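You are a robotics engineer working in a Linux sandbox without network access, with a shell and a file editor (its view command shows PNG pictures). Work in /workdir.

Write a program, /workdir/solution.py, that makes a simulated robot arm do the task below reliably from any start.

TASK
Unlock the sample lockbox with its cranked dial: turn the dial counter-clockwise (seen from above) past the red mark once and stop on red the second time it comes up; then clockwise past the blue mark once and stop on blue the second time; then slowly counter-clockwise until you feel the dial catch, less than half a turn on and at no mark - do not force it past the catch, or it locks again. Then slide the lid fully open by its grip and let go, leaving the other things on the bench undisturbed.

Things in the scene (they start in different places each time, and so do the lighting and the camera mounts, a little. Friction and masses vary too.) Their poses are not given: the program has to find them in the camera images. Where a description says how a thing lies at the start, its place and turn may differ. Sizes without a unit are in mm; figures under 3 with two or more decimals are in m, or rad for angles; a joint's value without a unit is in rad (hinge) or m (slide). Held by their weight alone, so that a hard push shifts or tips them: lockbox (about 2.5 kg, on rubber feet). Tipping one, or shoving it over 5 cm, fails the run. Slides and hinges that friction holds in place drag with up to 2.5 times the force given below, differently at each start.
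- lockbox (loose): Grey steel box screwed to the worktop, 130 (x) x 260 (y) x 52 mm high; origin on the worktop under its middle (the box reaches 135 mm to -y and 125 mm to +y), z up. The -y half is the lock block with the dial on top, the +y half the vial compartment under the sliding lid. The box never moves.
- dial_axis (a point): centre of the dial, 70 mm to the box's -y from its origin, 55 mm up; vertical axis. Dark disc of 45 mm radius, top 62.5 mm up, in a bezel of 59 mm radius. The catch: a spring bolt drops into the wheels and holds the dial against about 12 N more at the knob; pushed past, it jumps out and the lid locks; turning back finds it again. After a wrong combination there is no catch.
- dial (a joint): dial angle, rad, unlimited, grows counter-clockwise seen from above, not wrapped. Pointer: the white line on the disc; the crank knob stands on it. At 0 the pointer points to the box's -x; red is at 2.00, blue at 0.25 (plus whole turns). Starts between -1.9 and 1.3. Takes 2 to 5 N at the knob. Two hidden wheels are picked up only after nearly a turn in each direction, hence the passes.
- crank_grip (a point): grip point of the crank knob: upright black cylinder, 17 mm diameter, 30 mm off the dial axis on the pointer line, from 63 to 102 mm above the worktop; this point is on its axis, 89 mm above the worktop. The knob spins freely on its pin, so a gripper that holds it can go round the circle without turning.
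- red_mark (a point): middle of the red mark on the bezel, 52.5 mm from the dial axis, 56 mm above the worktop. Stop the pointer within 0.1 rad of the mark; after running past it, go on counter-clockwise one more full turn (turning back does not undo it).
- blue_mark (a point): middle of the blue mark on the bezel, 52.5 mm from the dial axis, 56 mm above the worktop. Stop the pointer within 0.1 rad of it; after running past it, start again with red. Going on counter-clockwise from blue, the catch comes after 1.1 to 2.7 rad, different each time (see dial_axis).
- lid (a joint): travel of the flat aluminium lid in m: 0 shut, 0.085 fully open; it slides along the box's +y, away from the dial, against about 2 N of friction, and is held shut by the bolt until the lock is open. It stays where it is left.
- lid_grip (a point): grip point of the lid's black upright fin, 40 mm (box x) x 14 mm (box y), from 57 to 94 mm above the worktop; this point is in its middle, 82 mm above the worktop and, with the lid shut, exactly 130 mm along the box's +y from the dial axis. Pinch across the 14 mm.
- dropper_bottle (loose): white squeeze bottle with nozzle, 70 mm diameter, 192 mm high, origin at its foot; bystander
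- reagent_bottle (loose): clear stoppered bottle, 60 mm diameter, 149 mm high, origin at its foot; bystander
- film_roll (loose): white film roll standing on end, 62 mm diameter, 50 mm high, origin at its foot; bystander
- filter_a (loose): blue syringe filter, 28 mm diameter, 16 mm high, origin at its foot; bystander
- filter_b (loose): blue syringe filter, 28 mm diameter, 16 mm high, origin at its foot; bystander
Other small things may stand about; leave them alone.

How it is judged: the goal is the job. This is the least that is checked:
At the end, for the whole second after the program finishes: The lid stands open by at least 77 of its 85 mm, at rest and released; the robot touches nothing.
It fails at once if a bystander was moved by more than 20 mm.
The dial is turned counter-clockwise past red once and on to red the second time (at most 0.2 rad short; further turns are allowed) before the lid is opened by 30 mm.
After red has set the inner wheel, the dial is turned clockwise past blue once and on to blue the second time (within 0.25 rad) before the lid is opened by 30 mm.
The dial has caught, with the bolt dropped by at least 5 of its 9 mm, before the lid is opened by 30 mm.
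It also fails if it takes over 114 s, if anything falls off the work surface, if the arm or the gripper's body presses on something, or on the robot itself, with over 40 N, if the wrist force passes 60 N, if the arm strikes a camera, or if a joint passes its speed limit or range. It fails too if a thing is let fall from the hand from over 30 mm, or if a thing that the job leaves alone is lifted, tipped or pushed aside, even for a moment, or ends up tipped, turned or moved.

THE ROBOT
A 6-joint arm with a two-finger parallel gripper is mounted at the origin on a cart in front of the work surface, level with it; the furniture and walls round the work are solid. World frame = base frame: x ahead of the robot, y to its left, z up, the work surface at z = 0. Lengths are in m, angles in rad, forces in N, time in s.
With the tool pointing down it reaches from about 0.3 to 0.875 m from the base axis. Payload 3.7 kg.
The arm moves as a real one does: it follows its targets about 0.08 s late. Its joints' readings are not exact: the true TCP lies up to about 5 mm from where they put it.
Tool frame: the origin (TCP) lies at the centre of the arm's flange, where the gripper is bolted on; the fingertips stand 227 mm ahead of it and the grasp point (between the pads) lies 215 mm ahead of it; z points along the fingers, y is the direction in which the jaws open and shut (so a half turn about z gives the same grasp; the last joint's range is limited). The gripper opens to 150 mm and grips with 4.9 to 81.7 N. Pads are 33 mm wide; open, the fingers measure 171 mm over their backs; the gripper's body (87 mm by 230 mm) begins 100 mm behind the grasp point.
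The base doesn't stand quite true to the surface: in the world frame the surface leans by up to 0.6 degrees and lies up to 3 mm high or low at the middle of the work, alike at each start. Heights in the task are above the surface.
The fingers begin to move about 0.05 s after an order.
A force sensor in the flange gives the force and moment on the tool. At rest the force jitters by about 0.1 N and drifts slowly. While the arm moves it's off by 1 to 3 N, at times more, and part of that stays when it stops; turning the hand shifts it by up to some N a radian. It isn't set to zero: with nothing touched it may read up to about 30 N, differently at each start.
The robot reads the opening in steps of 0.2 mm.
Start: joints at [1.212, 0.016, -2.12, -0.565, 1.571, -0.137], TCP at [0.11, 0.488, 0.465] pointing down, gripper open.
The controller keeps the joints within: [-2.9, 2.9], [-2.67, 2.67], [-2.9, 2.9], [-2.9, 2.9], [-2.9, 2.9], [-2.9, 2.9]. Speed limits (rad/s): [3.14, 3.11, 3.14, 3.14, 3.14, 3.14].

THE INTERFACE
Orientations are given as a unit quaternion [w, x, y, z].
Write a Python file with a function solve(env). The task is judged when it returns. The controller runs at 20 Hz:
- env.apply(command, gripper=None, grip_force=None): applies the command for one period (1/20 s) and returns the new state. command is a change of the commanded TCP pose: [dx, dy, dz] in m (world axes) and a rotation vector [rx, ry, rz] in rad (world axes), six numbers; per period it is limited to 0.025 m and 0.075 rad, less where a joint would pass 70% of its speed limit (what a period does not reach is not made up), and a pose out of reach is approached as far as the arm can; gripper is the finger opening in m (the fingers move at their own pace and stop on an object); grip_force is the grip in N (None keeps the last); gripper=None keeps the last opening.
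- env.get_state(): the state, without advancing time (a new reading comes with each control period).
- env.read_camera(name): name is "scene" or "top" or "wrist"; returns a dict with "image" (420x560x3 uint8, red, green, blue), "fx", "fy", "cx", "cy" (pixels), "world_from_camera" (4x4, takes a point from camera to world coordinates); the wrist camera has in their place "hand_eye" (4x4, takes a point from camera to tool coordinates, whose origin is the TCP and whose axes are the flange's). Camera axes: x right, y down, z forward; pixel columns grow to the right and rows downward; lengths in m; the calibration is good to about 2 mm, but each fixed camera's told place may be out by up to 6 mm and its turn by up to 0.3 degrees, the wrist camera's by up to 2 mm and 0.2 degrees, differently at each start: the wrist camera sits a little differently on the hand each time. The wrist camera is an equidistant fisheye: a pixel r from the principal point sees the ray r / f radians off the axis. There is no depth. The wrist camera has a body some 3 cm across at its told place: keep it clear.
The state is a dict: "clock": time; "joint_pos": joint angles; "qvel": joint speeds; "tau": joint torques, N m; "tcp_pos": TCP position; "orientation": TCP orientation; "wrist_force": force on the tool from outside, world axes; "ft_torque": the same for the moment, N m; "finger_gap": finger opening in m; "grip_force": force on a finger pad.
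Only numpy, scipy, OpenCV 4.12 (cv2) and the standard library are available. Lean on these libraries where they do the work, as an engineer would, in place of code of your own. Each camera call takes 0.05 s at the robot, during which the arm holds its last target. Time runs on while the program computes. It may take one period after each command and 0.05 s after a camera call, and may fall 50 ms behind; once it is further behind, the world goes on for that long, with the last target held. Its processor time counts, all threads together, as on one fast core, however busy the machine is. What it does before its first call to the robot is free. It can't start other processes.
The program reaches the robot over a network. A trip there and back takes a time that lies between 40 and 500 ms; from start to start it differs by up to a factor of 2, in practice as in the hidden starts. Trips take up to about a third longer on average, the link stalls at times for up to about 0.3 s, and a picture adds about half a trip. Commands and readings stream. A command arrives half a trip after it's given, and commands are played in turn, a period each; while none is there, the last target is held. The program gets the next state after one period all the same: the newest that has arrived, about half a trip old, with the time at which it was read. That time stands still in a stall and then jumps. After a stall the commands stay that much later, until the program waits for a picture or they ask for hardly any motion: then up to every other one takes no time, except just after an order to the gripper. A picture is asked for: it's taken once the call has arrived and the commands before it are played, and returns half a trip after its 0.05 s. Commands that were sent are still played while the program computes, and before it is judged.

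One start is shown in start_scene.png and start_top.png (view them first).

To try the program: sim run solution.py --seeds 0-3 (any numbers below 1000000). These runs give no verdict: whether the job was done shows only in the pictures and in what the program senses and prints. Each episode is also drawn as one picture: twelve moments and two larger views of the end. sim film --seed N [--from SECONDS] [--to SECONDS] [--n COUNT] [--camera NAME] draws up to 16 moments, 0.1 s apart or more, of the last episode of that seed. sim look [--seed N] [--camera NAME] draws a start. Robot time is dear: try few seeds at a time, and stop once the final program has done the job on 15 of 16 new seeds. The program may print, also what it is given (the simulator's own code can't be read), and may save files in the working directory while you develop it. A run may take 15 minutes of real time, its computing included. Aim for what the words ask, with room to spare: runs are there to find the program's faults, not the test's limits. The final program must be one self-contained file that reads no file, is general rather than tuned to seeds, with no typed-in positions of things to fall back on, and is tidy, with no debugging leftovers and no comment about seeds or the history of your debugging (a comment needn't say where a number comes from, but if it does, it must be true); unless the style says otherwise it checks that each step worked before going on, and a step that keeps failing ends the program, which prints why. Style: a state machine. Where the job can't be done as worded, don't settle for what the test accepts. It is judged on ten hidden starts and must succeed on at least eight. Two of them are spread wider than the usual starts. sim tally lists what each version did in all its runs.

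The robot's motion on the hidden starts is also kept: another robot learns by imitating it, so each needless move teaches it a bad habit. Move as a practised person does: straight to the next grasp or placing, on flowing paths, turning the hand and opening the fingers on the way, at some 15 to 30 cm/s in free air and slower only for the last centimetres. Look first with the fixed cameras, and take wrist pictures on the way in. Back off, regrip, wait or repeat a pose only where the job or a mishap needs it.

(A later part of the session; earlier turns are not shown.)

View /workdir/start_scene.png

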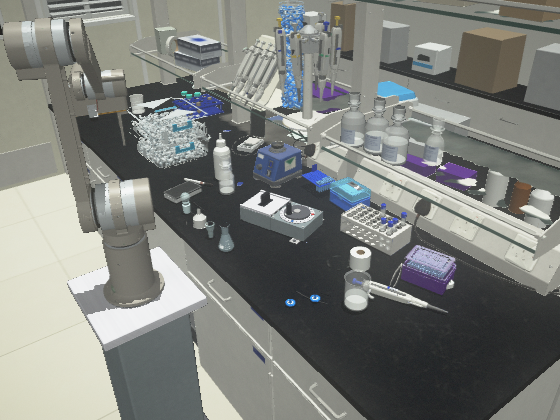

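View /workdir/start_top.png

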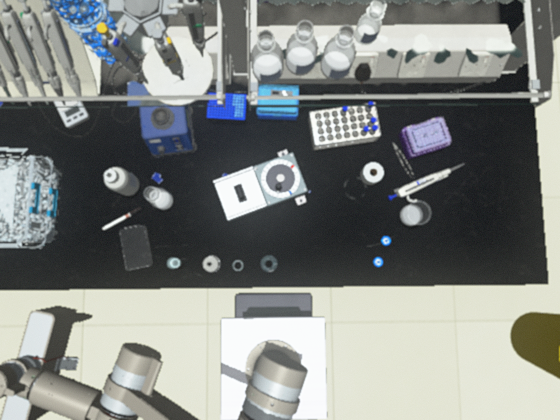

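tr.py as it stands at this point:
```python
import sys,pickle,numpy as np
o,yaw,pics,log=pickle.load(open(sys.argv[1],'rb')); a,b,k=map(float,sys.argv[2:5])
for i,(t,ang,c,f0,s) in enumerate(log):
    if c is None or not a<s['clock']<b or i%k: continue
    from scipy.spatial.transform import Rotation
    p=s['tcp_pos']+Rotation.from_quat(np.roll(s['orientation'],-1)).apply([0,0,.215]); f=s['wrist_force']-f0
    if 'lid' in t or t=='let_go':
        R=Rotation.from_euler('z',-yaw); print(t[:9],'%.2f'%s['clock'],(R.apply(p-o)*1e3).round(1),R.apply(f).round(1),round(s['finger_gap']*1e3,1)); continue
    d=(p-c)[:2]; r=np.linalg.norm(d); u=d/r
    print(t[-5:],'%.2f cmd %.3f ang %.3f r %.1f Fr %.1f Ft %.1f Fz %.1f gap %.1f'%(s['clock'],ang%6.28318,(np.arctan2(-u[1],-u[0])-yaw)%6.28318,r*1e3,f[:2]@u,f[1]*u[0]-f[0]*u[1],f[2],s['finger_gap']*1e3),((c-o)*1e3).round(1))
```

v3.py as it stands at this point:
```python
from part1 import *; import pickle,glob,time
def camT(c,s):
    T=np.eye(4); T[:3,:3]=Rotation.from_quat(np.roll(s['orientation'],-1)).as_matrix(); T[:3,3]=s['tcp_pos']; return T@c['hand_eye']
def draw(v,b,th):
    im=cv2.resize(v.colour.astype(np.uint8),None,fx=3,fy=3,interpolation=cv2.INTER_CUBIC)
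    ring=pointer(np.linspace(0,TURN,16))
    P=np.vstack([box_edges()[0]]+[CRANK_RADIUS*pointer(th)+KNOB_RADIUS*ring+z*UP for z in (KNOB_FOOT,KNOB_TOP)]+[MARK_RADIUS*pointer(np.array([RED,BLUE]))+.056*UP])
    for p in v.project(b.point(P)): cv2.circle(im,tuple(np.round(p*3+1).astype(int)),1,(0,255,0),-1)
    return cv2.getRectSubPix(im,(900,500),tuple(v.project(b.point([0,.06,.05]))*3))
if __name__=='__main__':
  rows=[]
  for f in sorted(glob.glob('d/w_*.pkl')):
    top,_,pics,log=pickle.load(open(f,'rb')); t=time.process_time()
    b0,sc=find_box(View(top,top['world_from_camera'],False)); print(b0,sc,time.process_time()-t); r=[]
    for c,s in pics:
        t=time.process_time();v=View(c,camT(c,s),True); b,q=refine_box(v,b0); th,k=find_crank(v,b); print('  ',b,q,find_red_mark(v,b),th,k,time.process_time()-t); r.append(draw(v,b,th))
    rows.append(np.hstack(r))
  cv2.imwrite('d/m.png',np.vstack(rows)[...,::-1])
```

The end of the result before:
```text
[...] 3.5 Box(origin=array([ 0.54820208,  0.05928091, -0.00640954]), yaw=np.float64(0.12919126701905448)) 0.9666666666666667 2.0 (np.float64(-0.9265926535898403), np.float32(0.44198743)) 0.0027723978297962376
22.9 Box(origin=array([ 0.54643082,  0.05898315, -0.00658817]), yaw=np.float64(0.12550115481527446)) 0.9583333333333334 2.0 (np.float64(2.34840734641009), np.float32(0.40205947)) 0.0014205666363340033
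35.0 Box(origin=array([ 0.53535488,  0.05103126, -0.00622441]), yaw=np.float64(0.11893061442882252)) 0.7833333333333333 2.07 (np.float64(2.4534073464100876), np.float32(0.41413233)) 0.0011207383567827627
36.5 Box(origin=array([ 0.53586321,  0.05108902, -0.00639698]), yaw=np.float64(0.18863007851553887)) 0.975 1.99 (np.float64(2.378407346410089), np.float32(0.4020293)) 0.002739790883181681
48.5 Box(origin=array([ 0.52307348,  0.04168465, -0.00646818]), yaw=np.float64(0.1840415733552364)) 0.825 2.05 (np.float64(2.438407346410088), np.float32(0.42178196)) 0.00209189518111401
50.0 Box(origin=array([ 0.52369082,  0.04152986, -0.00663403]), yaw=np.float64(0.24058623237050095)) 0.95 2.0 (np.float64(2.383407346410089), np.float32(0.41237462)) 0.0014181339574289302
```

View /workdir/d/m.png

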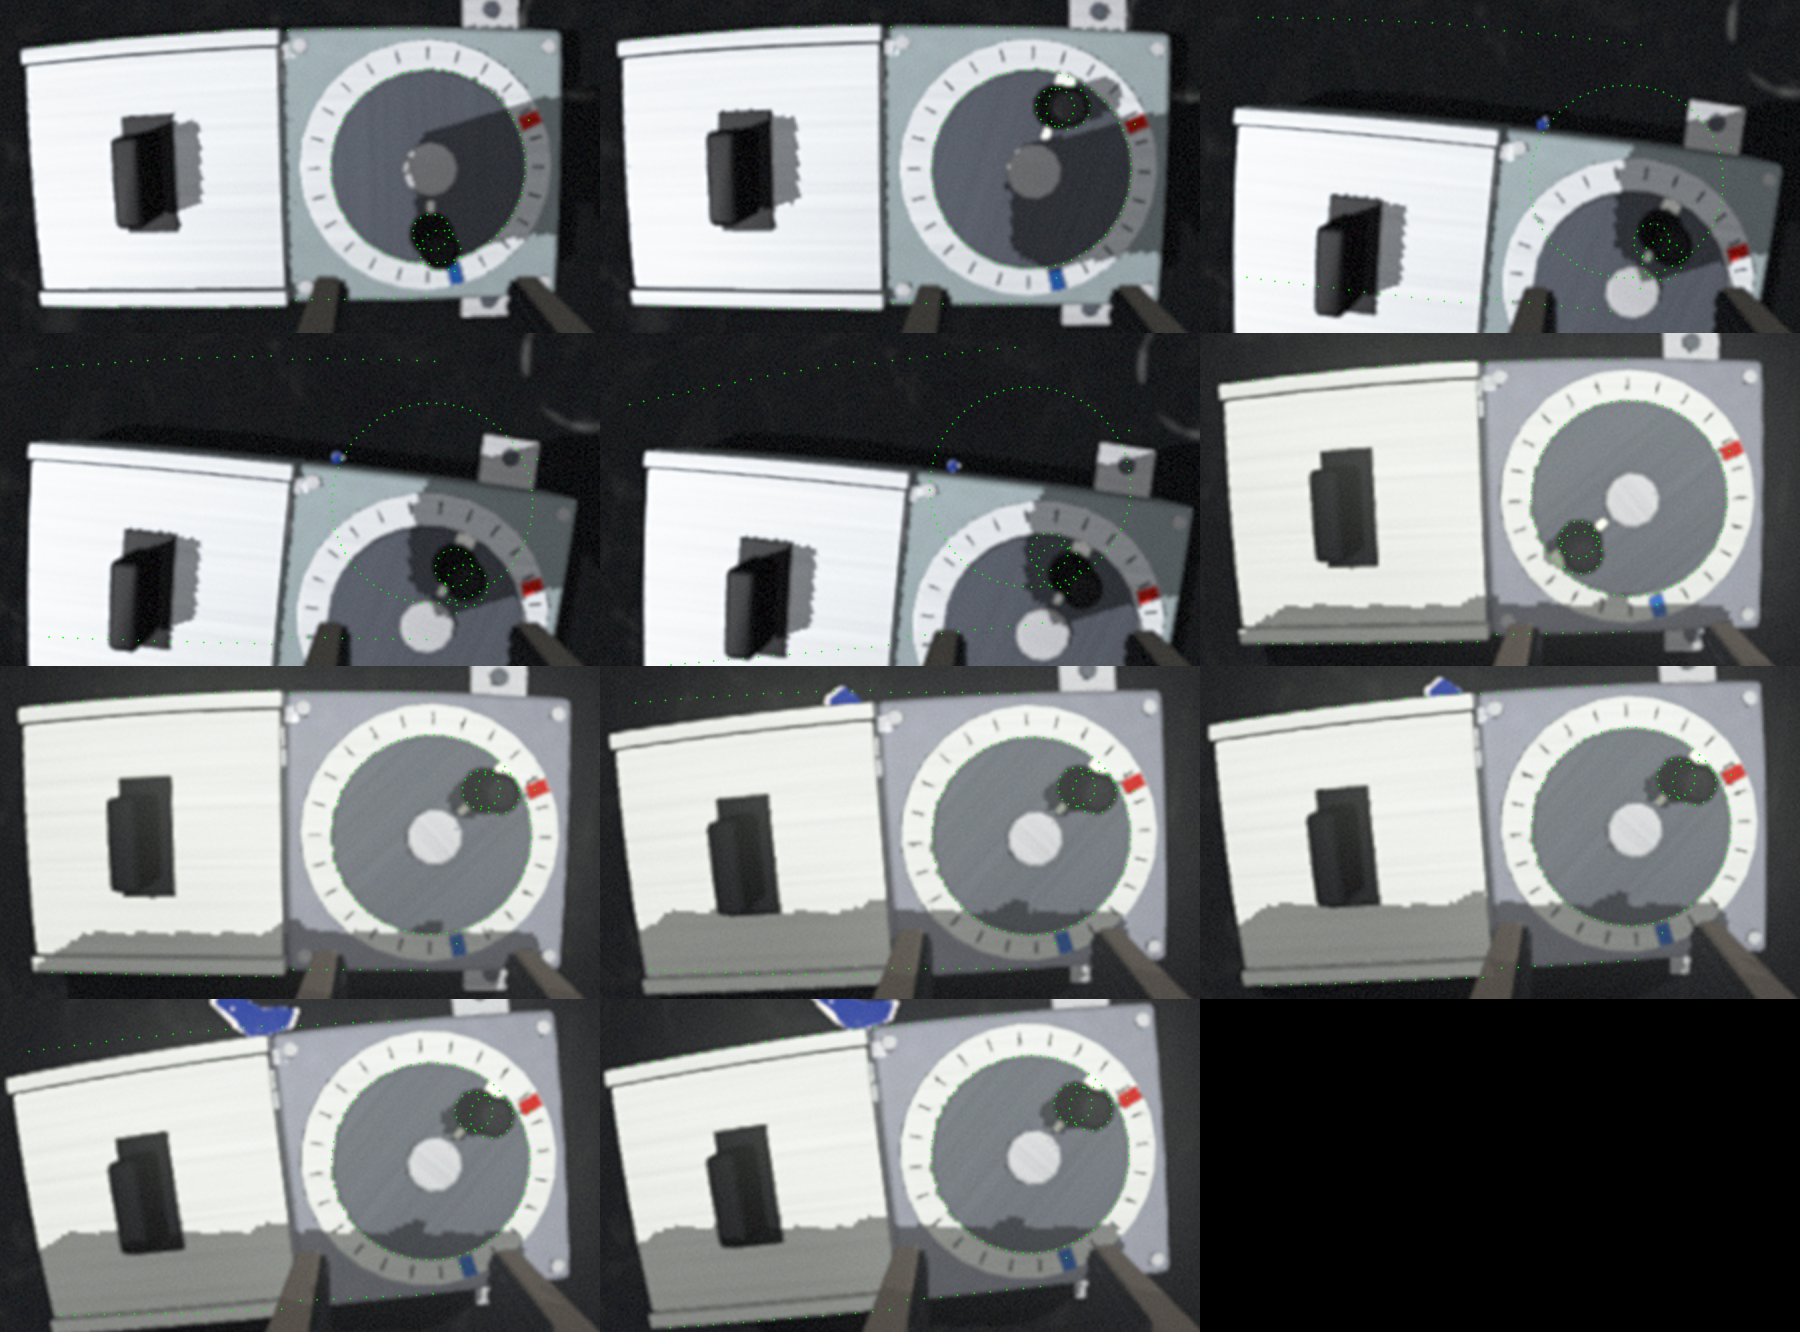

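```bash
cd /workdir; python3 tr.py d/r_535_50.pkl 4.5 9.5 3;python3 tr.py d/r_535_50.pkl 17 20 1; python3 tr.py d/r_535_50.pkl 24.5 27 3; cat > pw.py <<'E'
from v3 import *; import sys
ims=[]
for f in sys.argv[1:]:
    o,yaw,pics,log=pickle.load(open(f,'rb')); b=find_box(View(pics[0][1],pics[0][1]['world_from_camera'],False))[0]
    for k,(t,c,s) in enumerate(pics[1:5]):
        v=View(c,camT(c,s),True); b2,q=refine_box(v,b); print(t,b2,q,find_crank(v,b2))
        if k==0:b=b2
        xs=np.arange(.11,-.07,-.0004); ys=np.arange(.07,-.11,-.0004)
        im=v.sample(b.point(np.stack(np.broadcast_arrays(xs[:,None],ys,.0625),-1)),True); im=(255*(im/255)**.6).astype(np.uint8)
        cv2.circle(im,(175,275),112,(0,255,0),1)
        for a in (RED,BLUE): cv2.line(im,(175,275),(int(175+140*np.sin(a)),int(275+140*np.cos(a))),(0,255,0),1)
        ims.append(im)
cv2.imwrite('d/m.png',np.vstack([np.hstack(ims[i:i+4]) for i in range(0,len(ims),4)])[...,::-1])
E
python3 pw.py d/r_*
```

View /workdir/d/m.png

```text
_knob 4.58 cmd 5.357 ang 5.348 r 30.3 Fr 2.0 Ft 1.5 Fz -0.3 gap 49.9 [12.4  8.3 88.8]
_knob 4.72 cmd 5.357 ang 5.333 r 29.9 Fr 2.7 Ft 2.2 Fz 0.4 gap 49.9 [12.4  8.3 88.8]
_knob 4.88 cmd 5.357 ang 5.325 r 29.6 Fr 2.4 Ft 2.1 Fz 0.7 gap 29.4 [12.4  8.3 88.8]
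o_red 5.02 cmd 5.357 ang 5.339 r 29.1 Fr -6.1 Ft -0.7 Fz -4.9 gap 16.3 [12.4  8.3 88.8]
o_red 5.16 cmd 5.427 ang 5.339 r 29.2 Fr -6.3 Ft -0.7 Fz -5.0 gap 16.3 [12.4  8.2 88.7]
o_red 5.33 cmd 5.683 ang 5.340 r 29.4 Fr -6.2 Ft -1.5 Fz -4.5 gap 16.3 [12.5  8.1 88.7]
o_red 5.47 cmd 6.098 ang 5.427 r 29.5 Fr -4.5 Ft -1.8 Fz -3.9 gap 16.3 [12.6  8.  88.6]
o_red 5.62 cmd 0.262 ang 5.708 r 29.9 Fr 0.5 Ft -2.3 Fz 0.3 gap 16.3 [12.7  8.  88.5]
o_red 5.78 cmd 0.709 ang 6.143 r 30.1 Fr 9.3 Ft -3.0 Fz 10.7 gap 16.3 [12.6  8.  88.5]
o_red 5.92 cmd 1.156 ang 0.303 r 30.6 Fr 5.1 Ft -3.3 Fz 1.6 gap 16.3 [12.4  8.  88.6]
o_red 6.07 cmd 1.603 ang 0.758 r 30.8 Fr 4.5 Ft -1.9 Fz 1.3 gap 16.3 [12.3  7.9 88.6]
o_red 6.22 cmd 2.051 ang 1.208 r 30.9 Fr 4.3 Ft -3.2 Fz 0.2 gap 16.3 [12.3  7.9 88.6]
o_red 6.37 cmd 2.498 ang 1.669 r 31.0 Fr 1.8 Ft -3.2 Fz -1.1 gap 16.3 [12.3  7.8 88.5]
o_red 6.53 cmd 2.945 ang 2.155 r 30.8 Fr 0.6 Ft -2.9 Fz 1.8 gap 16.3 [12.3  7.8 88.5]
o_red 6.67 cmd 3.393 ang 2.611 r 30.6 Fr -4.4 Ft -3.6 Fz 6.0 gap 16.3 [12.3  7.8 88.5]
o_red 6.83 cmd 3.840 ang 3.035 r 30.5 Fr -10.4 Ft -3.9 Fz 10.3 gap 16.3 [12.2  7.8 88.6]
o_red 6.97 cmd 4.287 ang 3.419 r 30.5 Fr -14.9 Ft -4.3 Fz 17.2 gap 16.3 [12.   7.8 88.7]
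o_red 7.11 cmd 4.734 ang 3.785 r 30.0 Fr -10.0 Ft -3.5 Fz 10.4 gap 16.3 [11.8  7.7 88.8]
o_red 7.27 cmd 5.182 ang 4.260 r 29.5 Fr -7.0 Ft -4.4 Fz 4.2 gap 16.3 [11.7  7.6 88.8]
o_red 7.42 cmd 5.629 ang 4.750 r 29.4 Fr -7.5 Ft -3.1 Fz 0.6 gap 16.3 [11.6  7.4 88.8]
o_red 7.56 cmd 6.076 ang 5.148 r 29.4 Fr -7.0 Ft -3.3 Fz -1.6 gap 16.3 [11.7  7.3 88.8]
o_red 7.69 cmd 0.240 ang 5.530 r 29.5 Fr -4.4 Ft -3.2 Fz -0.9 gap 16.3 [11.8  7.2 88.7]
o_red 7.87 cmd 0.688 ang 6.048 r 29.3 Fr 6.1 Ft -3.4 Fz 9.9 gap 16.3 [11.8  7.2 88.7]
o_red 8.03 cmd 1.135 ang 0.254 r 29.4 Fr 7.0 Ft -6.0 Fz 8.2 gap 16.3 [11.6  7.2 88.8]
o_red 8.15 cmd 1.572 ang 0.660 r 29.5 Fr 7.2 Ft -5.2 Fz 8.1 gap 16.3 [11.5  7.1 88.9]
o_red 8.30 cmd 1.892 ang 1.131 r 29.8 Fr 5.9 Ft -5.7 Fz 5.6 gap 16.3 [11.4  7.  88.9]
o_red 8.47 cmd 2.016 ang 1.616 r 30.3 Fr 1.2 Ft -5.4 Fz 3.5 gap 16.3 [11.4  7.  88.9]
o_red 8.62 cmd 2.025 ang 1.924 r 30.5 Fr 0.6 Ft -4.6 Fz 3.2 gap 16.3 [11.4  6.9 88.9]
_blue 9.07 cmd 2.024 ang 2.024 r 30.5 Fr 2.5 Ft -5.0 Fz 2.3 gap 16.3 [11.4  6.9 88.9]
_blue 9.25 cmd 1.953 ang 2.024 r 30.5 Fr 2.7 Ft -4.7 Fz 2.3 gap 16.3 [11.5  6.9 88.9]
_blue 9.39 cmd 1.695 ang 2.024 r 30.4 Fr 2.7 Ft -4.8 Fz 2.4 gap 16.3 [11.5  6.9 88.9]
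catch 17.02 cmd 2.054 ang 1.949 r 31.3 Fr -4.9 Ft -1.9 Fz 5.4 gap 16.3 [11.7  7.9 89. ]
catch 17.07 cmd 2.069 ang 1.968 r 31.3 Fr -4.5 Ft -1.5 Fz 4.7 gap 16.3 [11.7  7.9 89. ]
catch 17.11 cmd 2.084 ang 1.977 r 31.3 Fr -4.5 Ft -2.1 Fz 5.4 gap 16.3 [11.7  7.9 89.1]
catch 17.18 cmd 2.099 ang 1.993 r 31.3 Fr -5.1 Ft -2.6 Fz 6.2 gap 16.3 [11.7  8.  89.1]
catch 17.23 cmd 2.114 ang 2.004 r 31.4 Fr -5.4 Ft -3.1 Fz 6.2 gap 16.3 [11.7  8.  89.1]
catch 17.27 cmd 2.128 ang 2.015 r 31.4 Fr -5.2 Ft -3.8 Fz 7.2 gap 16.3 [11.7  8.  89.1]
catch 17.32 cmd 2.139 ang 2.054 r 31.0 Fr -1.0 Ft 9.1 Fz -2.3 gap 16.3 [11.6  8.  89.1]
catch 17.37 cmd 2.154 ang 2.078 r 31.0 Fr -0.9 Ft 7.5 Fz -5.2 gap 16.3 [11.6  8.1 89.1]
catch 17.42 cmd 2.169 ang 2.096 r 31.1 Fr -1.7 Ft 6.2 Fz -2.1 gap 16.3 [11.6  8.1 89.1]
catch 17.48 cmd 2.177 ang 2.108 r 31.2 Fr -2.5 Ft 4.3 Fz 0.7 gap 16.3 [11.6  8.1 89. ]
catch 17.52 cmd 2.184 ang 2.114 r 31.2 Fr -2.3 Ft 3.2 Fz 1.2 gap 16.3 [11.6  8.1 89. ]
catch 17.52 cmd 2.192 ang 2.114 r 31.2 Fr -2.3 Ft 3.2 Fz 1.2 gap 16.3 [11.6  8.1 89. ]
catch 17.62 cmd 2.199 ang 2.129 r 31.2 Fr -2.5 Ft 0.7 Fz 2.6 gap 16.3 [11.6  8.1 89. ]
catch 17.67 cmd 2.207 ang 2.136 r 31.2 Fr -2.2 Ft -0.4 Fz 3.0 gap 16.3 [11.6  8.1 89. ]
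catch 17.71 cmd 2.214 ang 2.143 r 31.3 Fr -2.1 Ft -1.3 Fz 3.2 gap 16.3 [11.6  8.1 89. ]
catch 17.77 cmd 2.222 ang 2.152 r 31.3 Fr -1.7 Ft -2.5 Fz 4.0 gap 16.3 [11.6  8.1 89. ]
catch 17.82 cmd 2.229 ang 2.161 r 31.2 Fr -1.1 Ft -2.4 Fz 3.7 gap 16.3 [11.6  8.1 89. ]
catch 17.87 cmd 2.237 ang 2.170 r 31.2 Fr -0.3 Ft -1.9 Fz 3.7 gap 16.3 [11.6  8.1 89. ]
catch 17.92 cmd 2.244 ang 2.179 r 31.2 Fr 0.1 Ft -1.9 Fz 3.3 gap 16.3 [11.6  8.1 89. ]
catch 17.97 cmd 2.252 ang 2.189 r 31.1 Fr 0.4 Ft -2.1 Fz 2.9 gap 16.3 [11.6  8.1 89. ]
catch 18.02 cmd 2.259 ang 2.199 r 31.1 Fr 1.0 Ft -2.5 Fz 2.5 gap 16.3 [11.6  8.1 89. ]
catch 18.07 cmd 2.267 ang 2.210 r 31.0 Fr 1.6 Ft -2.2 Fz 2.2 gap 16.3 [11.6  8.1 89. ]
catch 18.10 cmd 2.274 ang 2.217 r 31.0 Fr 2.4 Ft -2.2 Fz 1.9 gap 16.3 [11.6  8.1 89. ]
catch 18.17 cmd 2.282 ang 2.230 r 30.9 Fr 3.1 Ft -2.6 Fz 1.8 gap 16.3 [11.6  8.1 89. ]
catch 18.23 cmd 2.289 ang 2.241 r 30.8 Fr 3.8 Ft -2.9 Fz 1.5 gap 16.3 [11.6  8.1 89. ]
catch 18.27 cmd 2.297 ang 2.248 r 30.8 Fr 4.4 Ft -2.6 Fz 1.1 gap 16.3 [11.6  8.1 89. ]
catch 18.32 cmd 2.304 ang 2.257 r 30.7 Fr 4.7 Ft -2.7 Fz 0.9 gap 16.3 [11.6  8.1 89. ]
catch 18.38 cmd 2.312 ang 2.268 r 30.7 Fr 5.0 Ft -2.7 Fz 1.2 gap 16.3 [11.7  8.  89. ]
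catch 18.42 cmd 2.319 ang 2.275 r 30.6 Fr 5.0 Ft -3.0 Fz 0.9 gap 16.3 [11.7  8.  89. ]
catch 18.48 cmd 2.327 ang 2.282 r 30.6 Fr 5.0 Ft -4.1 Fz 1.7 gap 16.3 [11.7  8.  89. ]
catch 18.52 cmd 2.334 ang 2.288 r 30.6 Fr 4.6 Ft -4.8 Fz 2.3 gap 16.3 [11.7  8.  89. ]
catch 18.57 cmd 2.342 ang 2.291 r 30.6 Fr 4.3 Ft -5.7 Fz 2.9 gap 16.3 [11.7  8.  89. ]
catch 18.62 cmd 2.349 ang 2.295 r 30.6 Fr 3.9 Ft -5.9 Fz 3.3 gap 16.3 [11.8  7.9 89. ]
catch 18.68 cmd 2.357 ang 2.299 r 30.6 Fr 3.6 Ft -7.1 Fz 4.1 gap 16.3 [11.8  7.9 89. ]
catch 18.71 cmd 2.353 ang 2.302 r 30.6 Fr 3.3 Ft -7.7 Fz 4.7 gap 16.3 [11.8  7.9 89. ]
catch 18.77 cmd 2.326 ang 2.307 r 30.6 Fr 2.6 Ft -8.6 Fz 5.5 gap 16.3 [11.8  7.9 89. ]
catch 18.82 cmd 2.275 ang 2.310 r 30.6 Fr 2.3 Ft -9.2 Fz 6.4 gap 16.3 [11.8  7.9 89. ]
catch 18.86 cmd 2.224 ang 2.313 r 30.6 Fr 2.0 Ft -9.9 Fz 6.9 gap 16.3 [11.8  7.9 89. ]
catch 18.93 cmd 2.197 ang 2.317 r 30.6 Fr 1.4 Ft -10.5 Fz 7.7 gap 16.3 [11.8  7.9 89. ]
catch 18.97 cmd 2.193 ang 2.317 r 30.6 Fr 1.4 Ft -10.7 Fz 7.6 gap 16.3 [11.9  7.9 89. ]
catch 19.02 cmd 2.193 ang 2.312 r 30.6 Fr 2.0 Ft -7.2 Fz 10.0 gap 16.3 [11.9  7.9 89.1]
catch 19.07 cmd 2.193 ang 2.300 r 30.5 Fr 3.9 Ft -4.1 Fz 6.4 gap 16.3 [11.9  7.9 89.1]
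catch 19.12 cmd 2.193 ang 2.280 r 30.4 Fr 5.9 Ft -0.6 Fz 3.2 gap 16.3 [11.9  7.9 89.1]
catch 19.17 cmd 2.193 ang 2.267 r 30.3 Fr 6.9 Ft 1.0 Fz 2.0 gap 16.3 [11.9  7.9 89.1]
catch 19.22 cmd 2.193 ang 2.259 r 30.3 Fr 7.2 Ft 1.4 Fz 1.9 gap 16.3 [11.9  7.9 89.1]
catch 19.27 cmd 2.193 ang 2.257 r 30.3 Fr 6.9 Ft 1.5 Fz 1.8 gap 16.3 [11.9  7.9 89.1]
catch 19.32 cmd 2.193 ang 2.257 r 30.3 Fr 7.0 Ft 1.7 Fz 1.9 gap 16.3 [11.9  7.9 89.1]
catch 19.36 cmd 2.193 ang 2.257 r 30.3 Fr 6.8 Ft 1.5 Fz 1.8 gap 16.3 [11.9  7.9 89.1]
catch 19.43 cmd 2.193 ang 2.257 r 30.3 Fr 6.9 Ft 1.6 Fz 1.9 gap 16.3 [11.9  7.9 89.1]
catch 19.45 cmd 2.193 ang 2.257 r 30.3 Fr 7.2 Ft 1.4 Fz 2.0 gap 16.3 [11.9  7.9 89.1]
catch 19.52 cmd 2.193 ang 2.257 r 30.3 Fr 7.1 Ft 1.4 Fz 1.7 gap 16.3 [11.9  7.9 89.1]
catch 19.57 cmd 2.193 ang 2.257 r 30.3 Fr 7.0 Ft 1.7 Fz 1.9 gap 16.3 [11.9  7.9 89.1]
catch 19.62 cmd 2.193 ang 2.257 r 30.3 Fr 7.0 Ft 1.4 Fz 1.8 gap 16.3 [11.9  7.9 89.1]
catch 19.67 cmd 2.193 ang 2.257 r 30.3 Fr 6.9 Ft 1.5 Fz 1.8 gap 16.3 [11.9  7.9 89.1]
catch 19.73 cmd 2.193 ang 2.257 r 30.3 Fr 6.7 Ft 1.6 Fz 1.8 gap 16.3 [11.9  7.9 89.1]
catch 19.74 cmd 2.193 ang 2.257 r 30.3 Fr 6.9 Ft 1.4 Fz 2.0 gap 16.3 [11.9  7.9 89.1]
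catch 19.82 cmd 2.193 ang 2.257 r 30.3 Fr 6.8 Ft 1.5 Fz 1.9 gap 16.3 [11.9  7.9 89.1]
catch 19.88 cmd 2.193 ang 2.257 r 30.3 Fr 7.0 Ft 1.7 Fz 1.9 gap 16.3 [11.9  7.9 89.1]
catch 19.90 cmd 2.193 ang 2.257 r 30.3 Fr 6.8 Ft 1.5 Fz 1.7 gap 16.3 [11.9  7.9 89.1]
catch 19.98 cmd 2.193 ang 2.257 r 30.3 Fr 6.9 Ft 1.4 Fz 1.8 gap 16.3 [11.9  7.9 89.1]
o_red 24.60 cmd 2.379 ang 2.322 r 31.4 Fr 4.3 Ft -3.0 Fz -1.4 gap 16.3 [10.6  8.  88.6]
o_red 24.77 cmd 2.568 ang 2.322 r 31.3 Fr 4.5 Ft -3.0 Fz -1.3 gap 16.3 [10.7  7.9 88.6]
o_red 24.92 cmd 2.944 ang 2.332 r 31.2 Fr 3.4 Ft -7.6 Fz -2.3 gap 16.3 [10.8  7.9 88.5]
o_red 25.06 cmd 3.392 ang 2.476 r 31.2 Fr 3.1 Ft -10.3 Fz -3.1 gap 16.3 [10.8  7.8 88.5]
o_red 25.21 cmd 3.840 ang 2.866 r 30.3 Fr 3.0 Ft -9.3 Fz -4.4 gap 16.3 [10.9  7.8 88.4]
o_red 25.35 cmd 4.288 ang 3.290 r 29.7 Fr 1.5 Ft -11.4 Fz -3.2 gap 16.3 [10.9  7.8 88.4]
o_red 25.52 cmd 4.737 ang 3.799 r 28.8 Fr 0.1 Ft -10.0 Fz -4.9 gap 16.3 [10.9  7.8 88.3]
o_red 25.67 cmd 5.185 ang 4.286 r 28.3 Fr -0.9 Ft -9.8 Fz -5.1 gap 16.3 [10.9  7.8 88.2]
o_red 25.82 cmd 5.634 ang 4.768 r 28.4 Fr -3.8 Ft -5.9 Fz -4.9 gap 16.3 [10.9  7.8 88.2]
o_red 25.97 cmd 6.082 ang 5.198 r 30.4 Fr 0.2 Ft -9.7 Fz -4.4 gap 16.3 [10.9  7.7 88.1]
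o_red 26.11 cmd 0.247 ang 5.580 r 30.8 Fr 2.4 Ft -10.7 Fz -2.6 gap 16.3 [10.9  7.7 88. ]
o_red 26.26 cmd 0.695 ang 5.993 r 29.7 Fr 2.1 Ft -12.8 Fz 1.6 gap 16.3 [10.9  7.8 88. ]
o_red 26.42 cmd 1.144 ang 0.191 r 28.6 Fr 0.6 Ft -11.0 Fz -0.2 gap 16.3 [10.8  7.8 88. ]
o_red 26.56 cmd 1.592 ang 0.629 r 27.5 Fr -0.8 Ft -14.0 Fz 3.8 gap 16.3 [10.8  7.8 88. ]
o_red 26.72 cmd 2.040 ang 1.153 r 26.6 Fr -5.5 Ft -14.1 Fz 7.3 gap 16.3 [10.9  7.8 88. ]
o_red 26.80 cmd 2.489 ang 1.434 r 26.6 Fr -8.2 Ft -13.6 Fz 9.4 gap 16.3 [10.9  7.9 88. ]
o_red 26.98 cmd 2.937 ang 1.969 r 30.1 Fr -4.3 Ft -15.2 Fz 10.0 gap 16.3 [10.9  7.9 88. ]
measure_dial Box(origin=array([ 0.50830441, -0.15508508, -0.00819173]), yaw=np.float64(-0.29814118900813735)) 0.975 (np.float64(0.02840734641013931), np.float32(0.49796593))
turn_to_red Box(origin=array([ 0.50773659, -0.15520917, -0.00591369]), yaw=np.float64(-0.2931272362144297)) 0.7333333333333333 (np.float64(2.008407346410097), np.float32(0.43073142))
turn_to_blue Box(origin=array([ 0.50789021, -0.15507065, -0.00677934]), yaw=np.float64(-0.29774407739697084)) 0.8833333333333333 (np.float64(0.2684073464101342), np.float32(0.41718712))
measure_dial Box(origin=array([ 0.5058416 , -0.15486942, -0.00873752]), yaw=np.float64(-0.3040557952085322)) 0.9666666666666667 (np.float64(2.81840734641008), np.float32(0.49591154))
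measure_dial Box(origin=array([ 0.54820208,  0.05928091, -0.00640954]), yaw=np.float64(0.12919126701905448)) 0.9666666666666667 (np.float64(-0.9265926535898403), np.float32(0.44198743))
turn_to_red Box(origin=array([ 0.5482728 ,  0.05864179, -0.00380047]), yaw=np.float64(0.13486813584115256)) 0.7333333333333333 (np.float64(2.0434073464100964), np.float32(0.37829956))
turn_to_blue Box(origin=array([ 0.54793402,  0.05897906, -0.00498404]), yaw=np.float64(0.12985057029436292)) 0.8916666666666667 (np.float64(0.2834073464101339), np.float32(0.35382342))
measure_dial Box(origin=array([ 0.54643082,  0.05898315, -0.00658817]), yaw=np.float64(0.12550115481527446)) 0.9583333333333334 (np.float64(2.34840734641009), np.float32(0.40205947))
```

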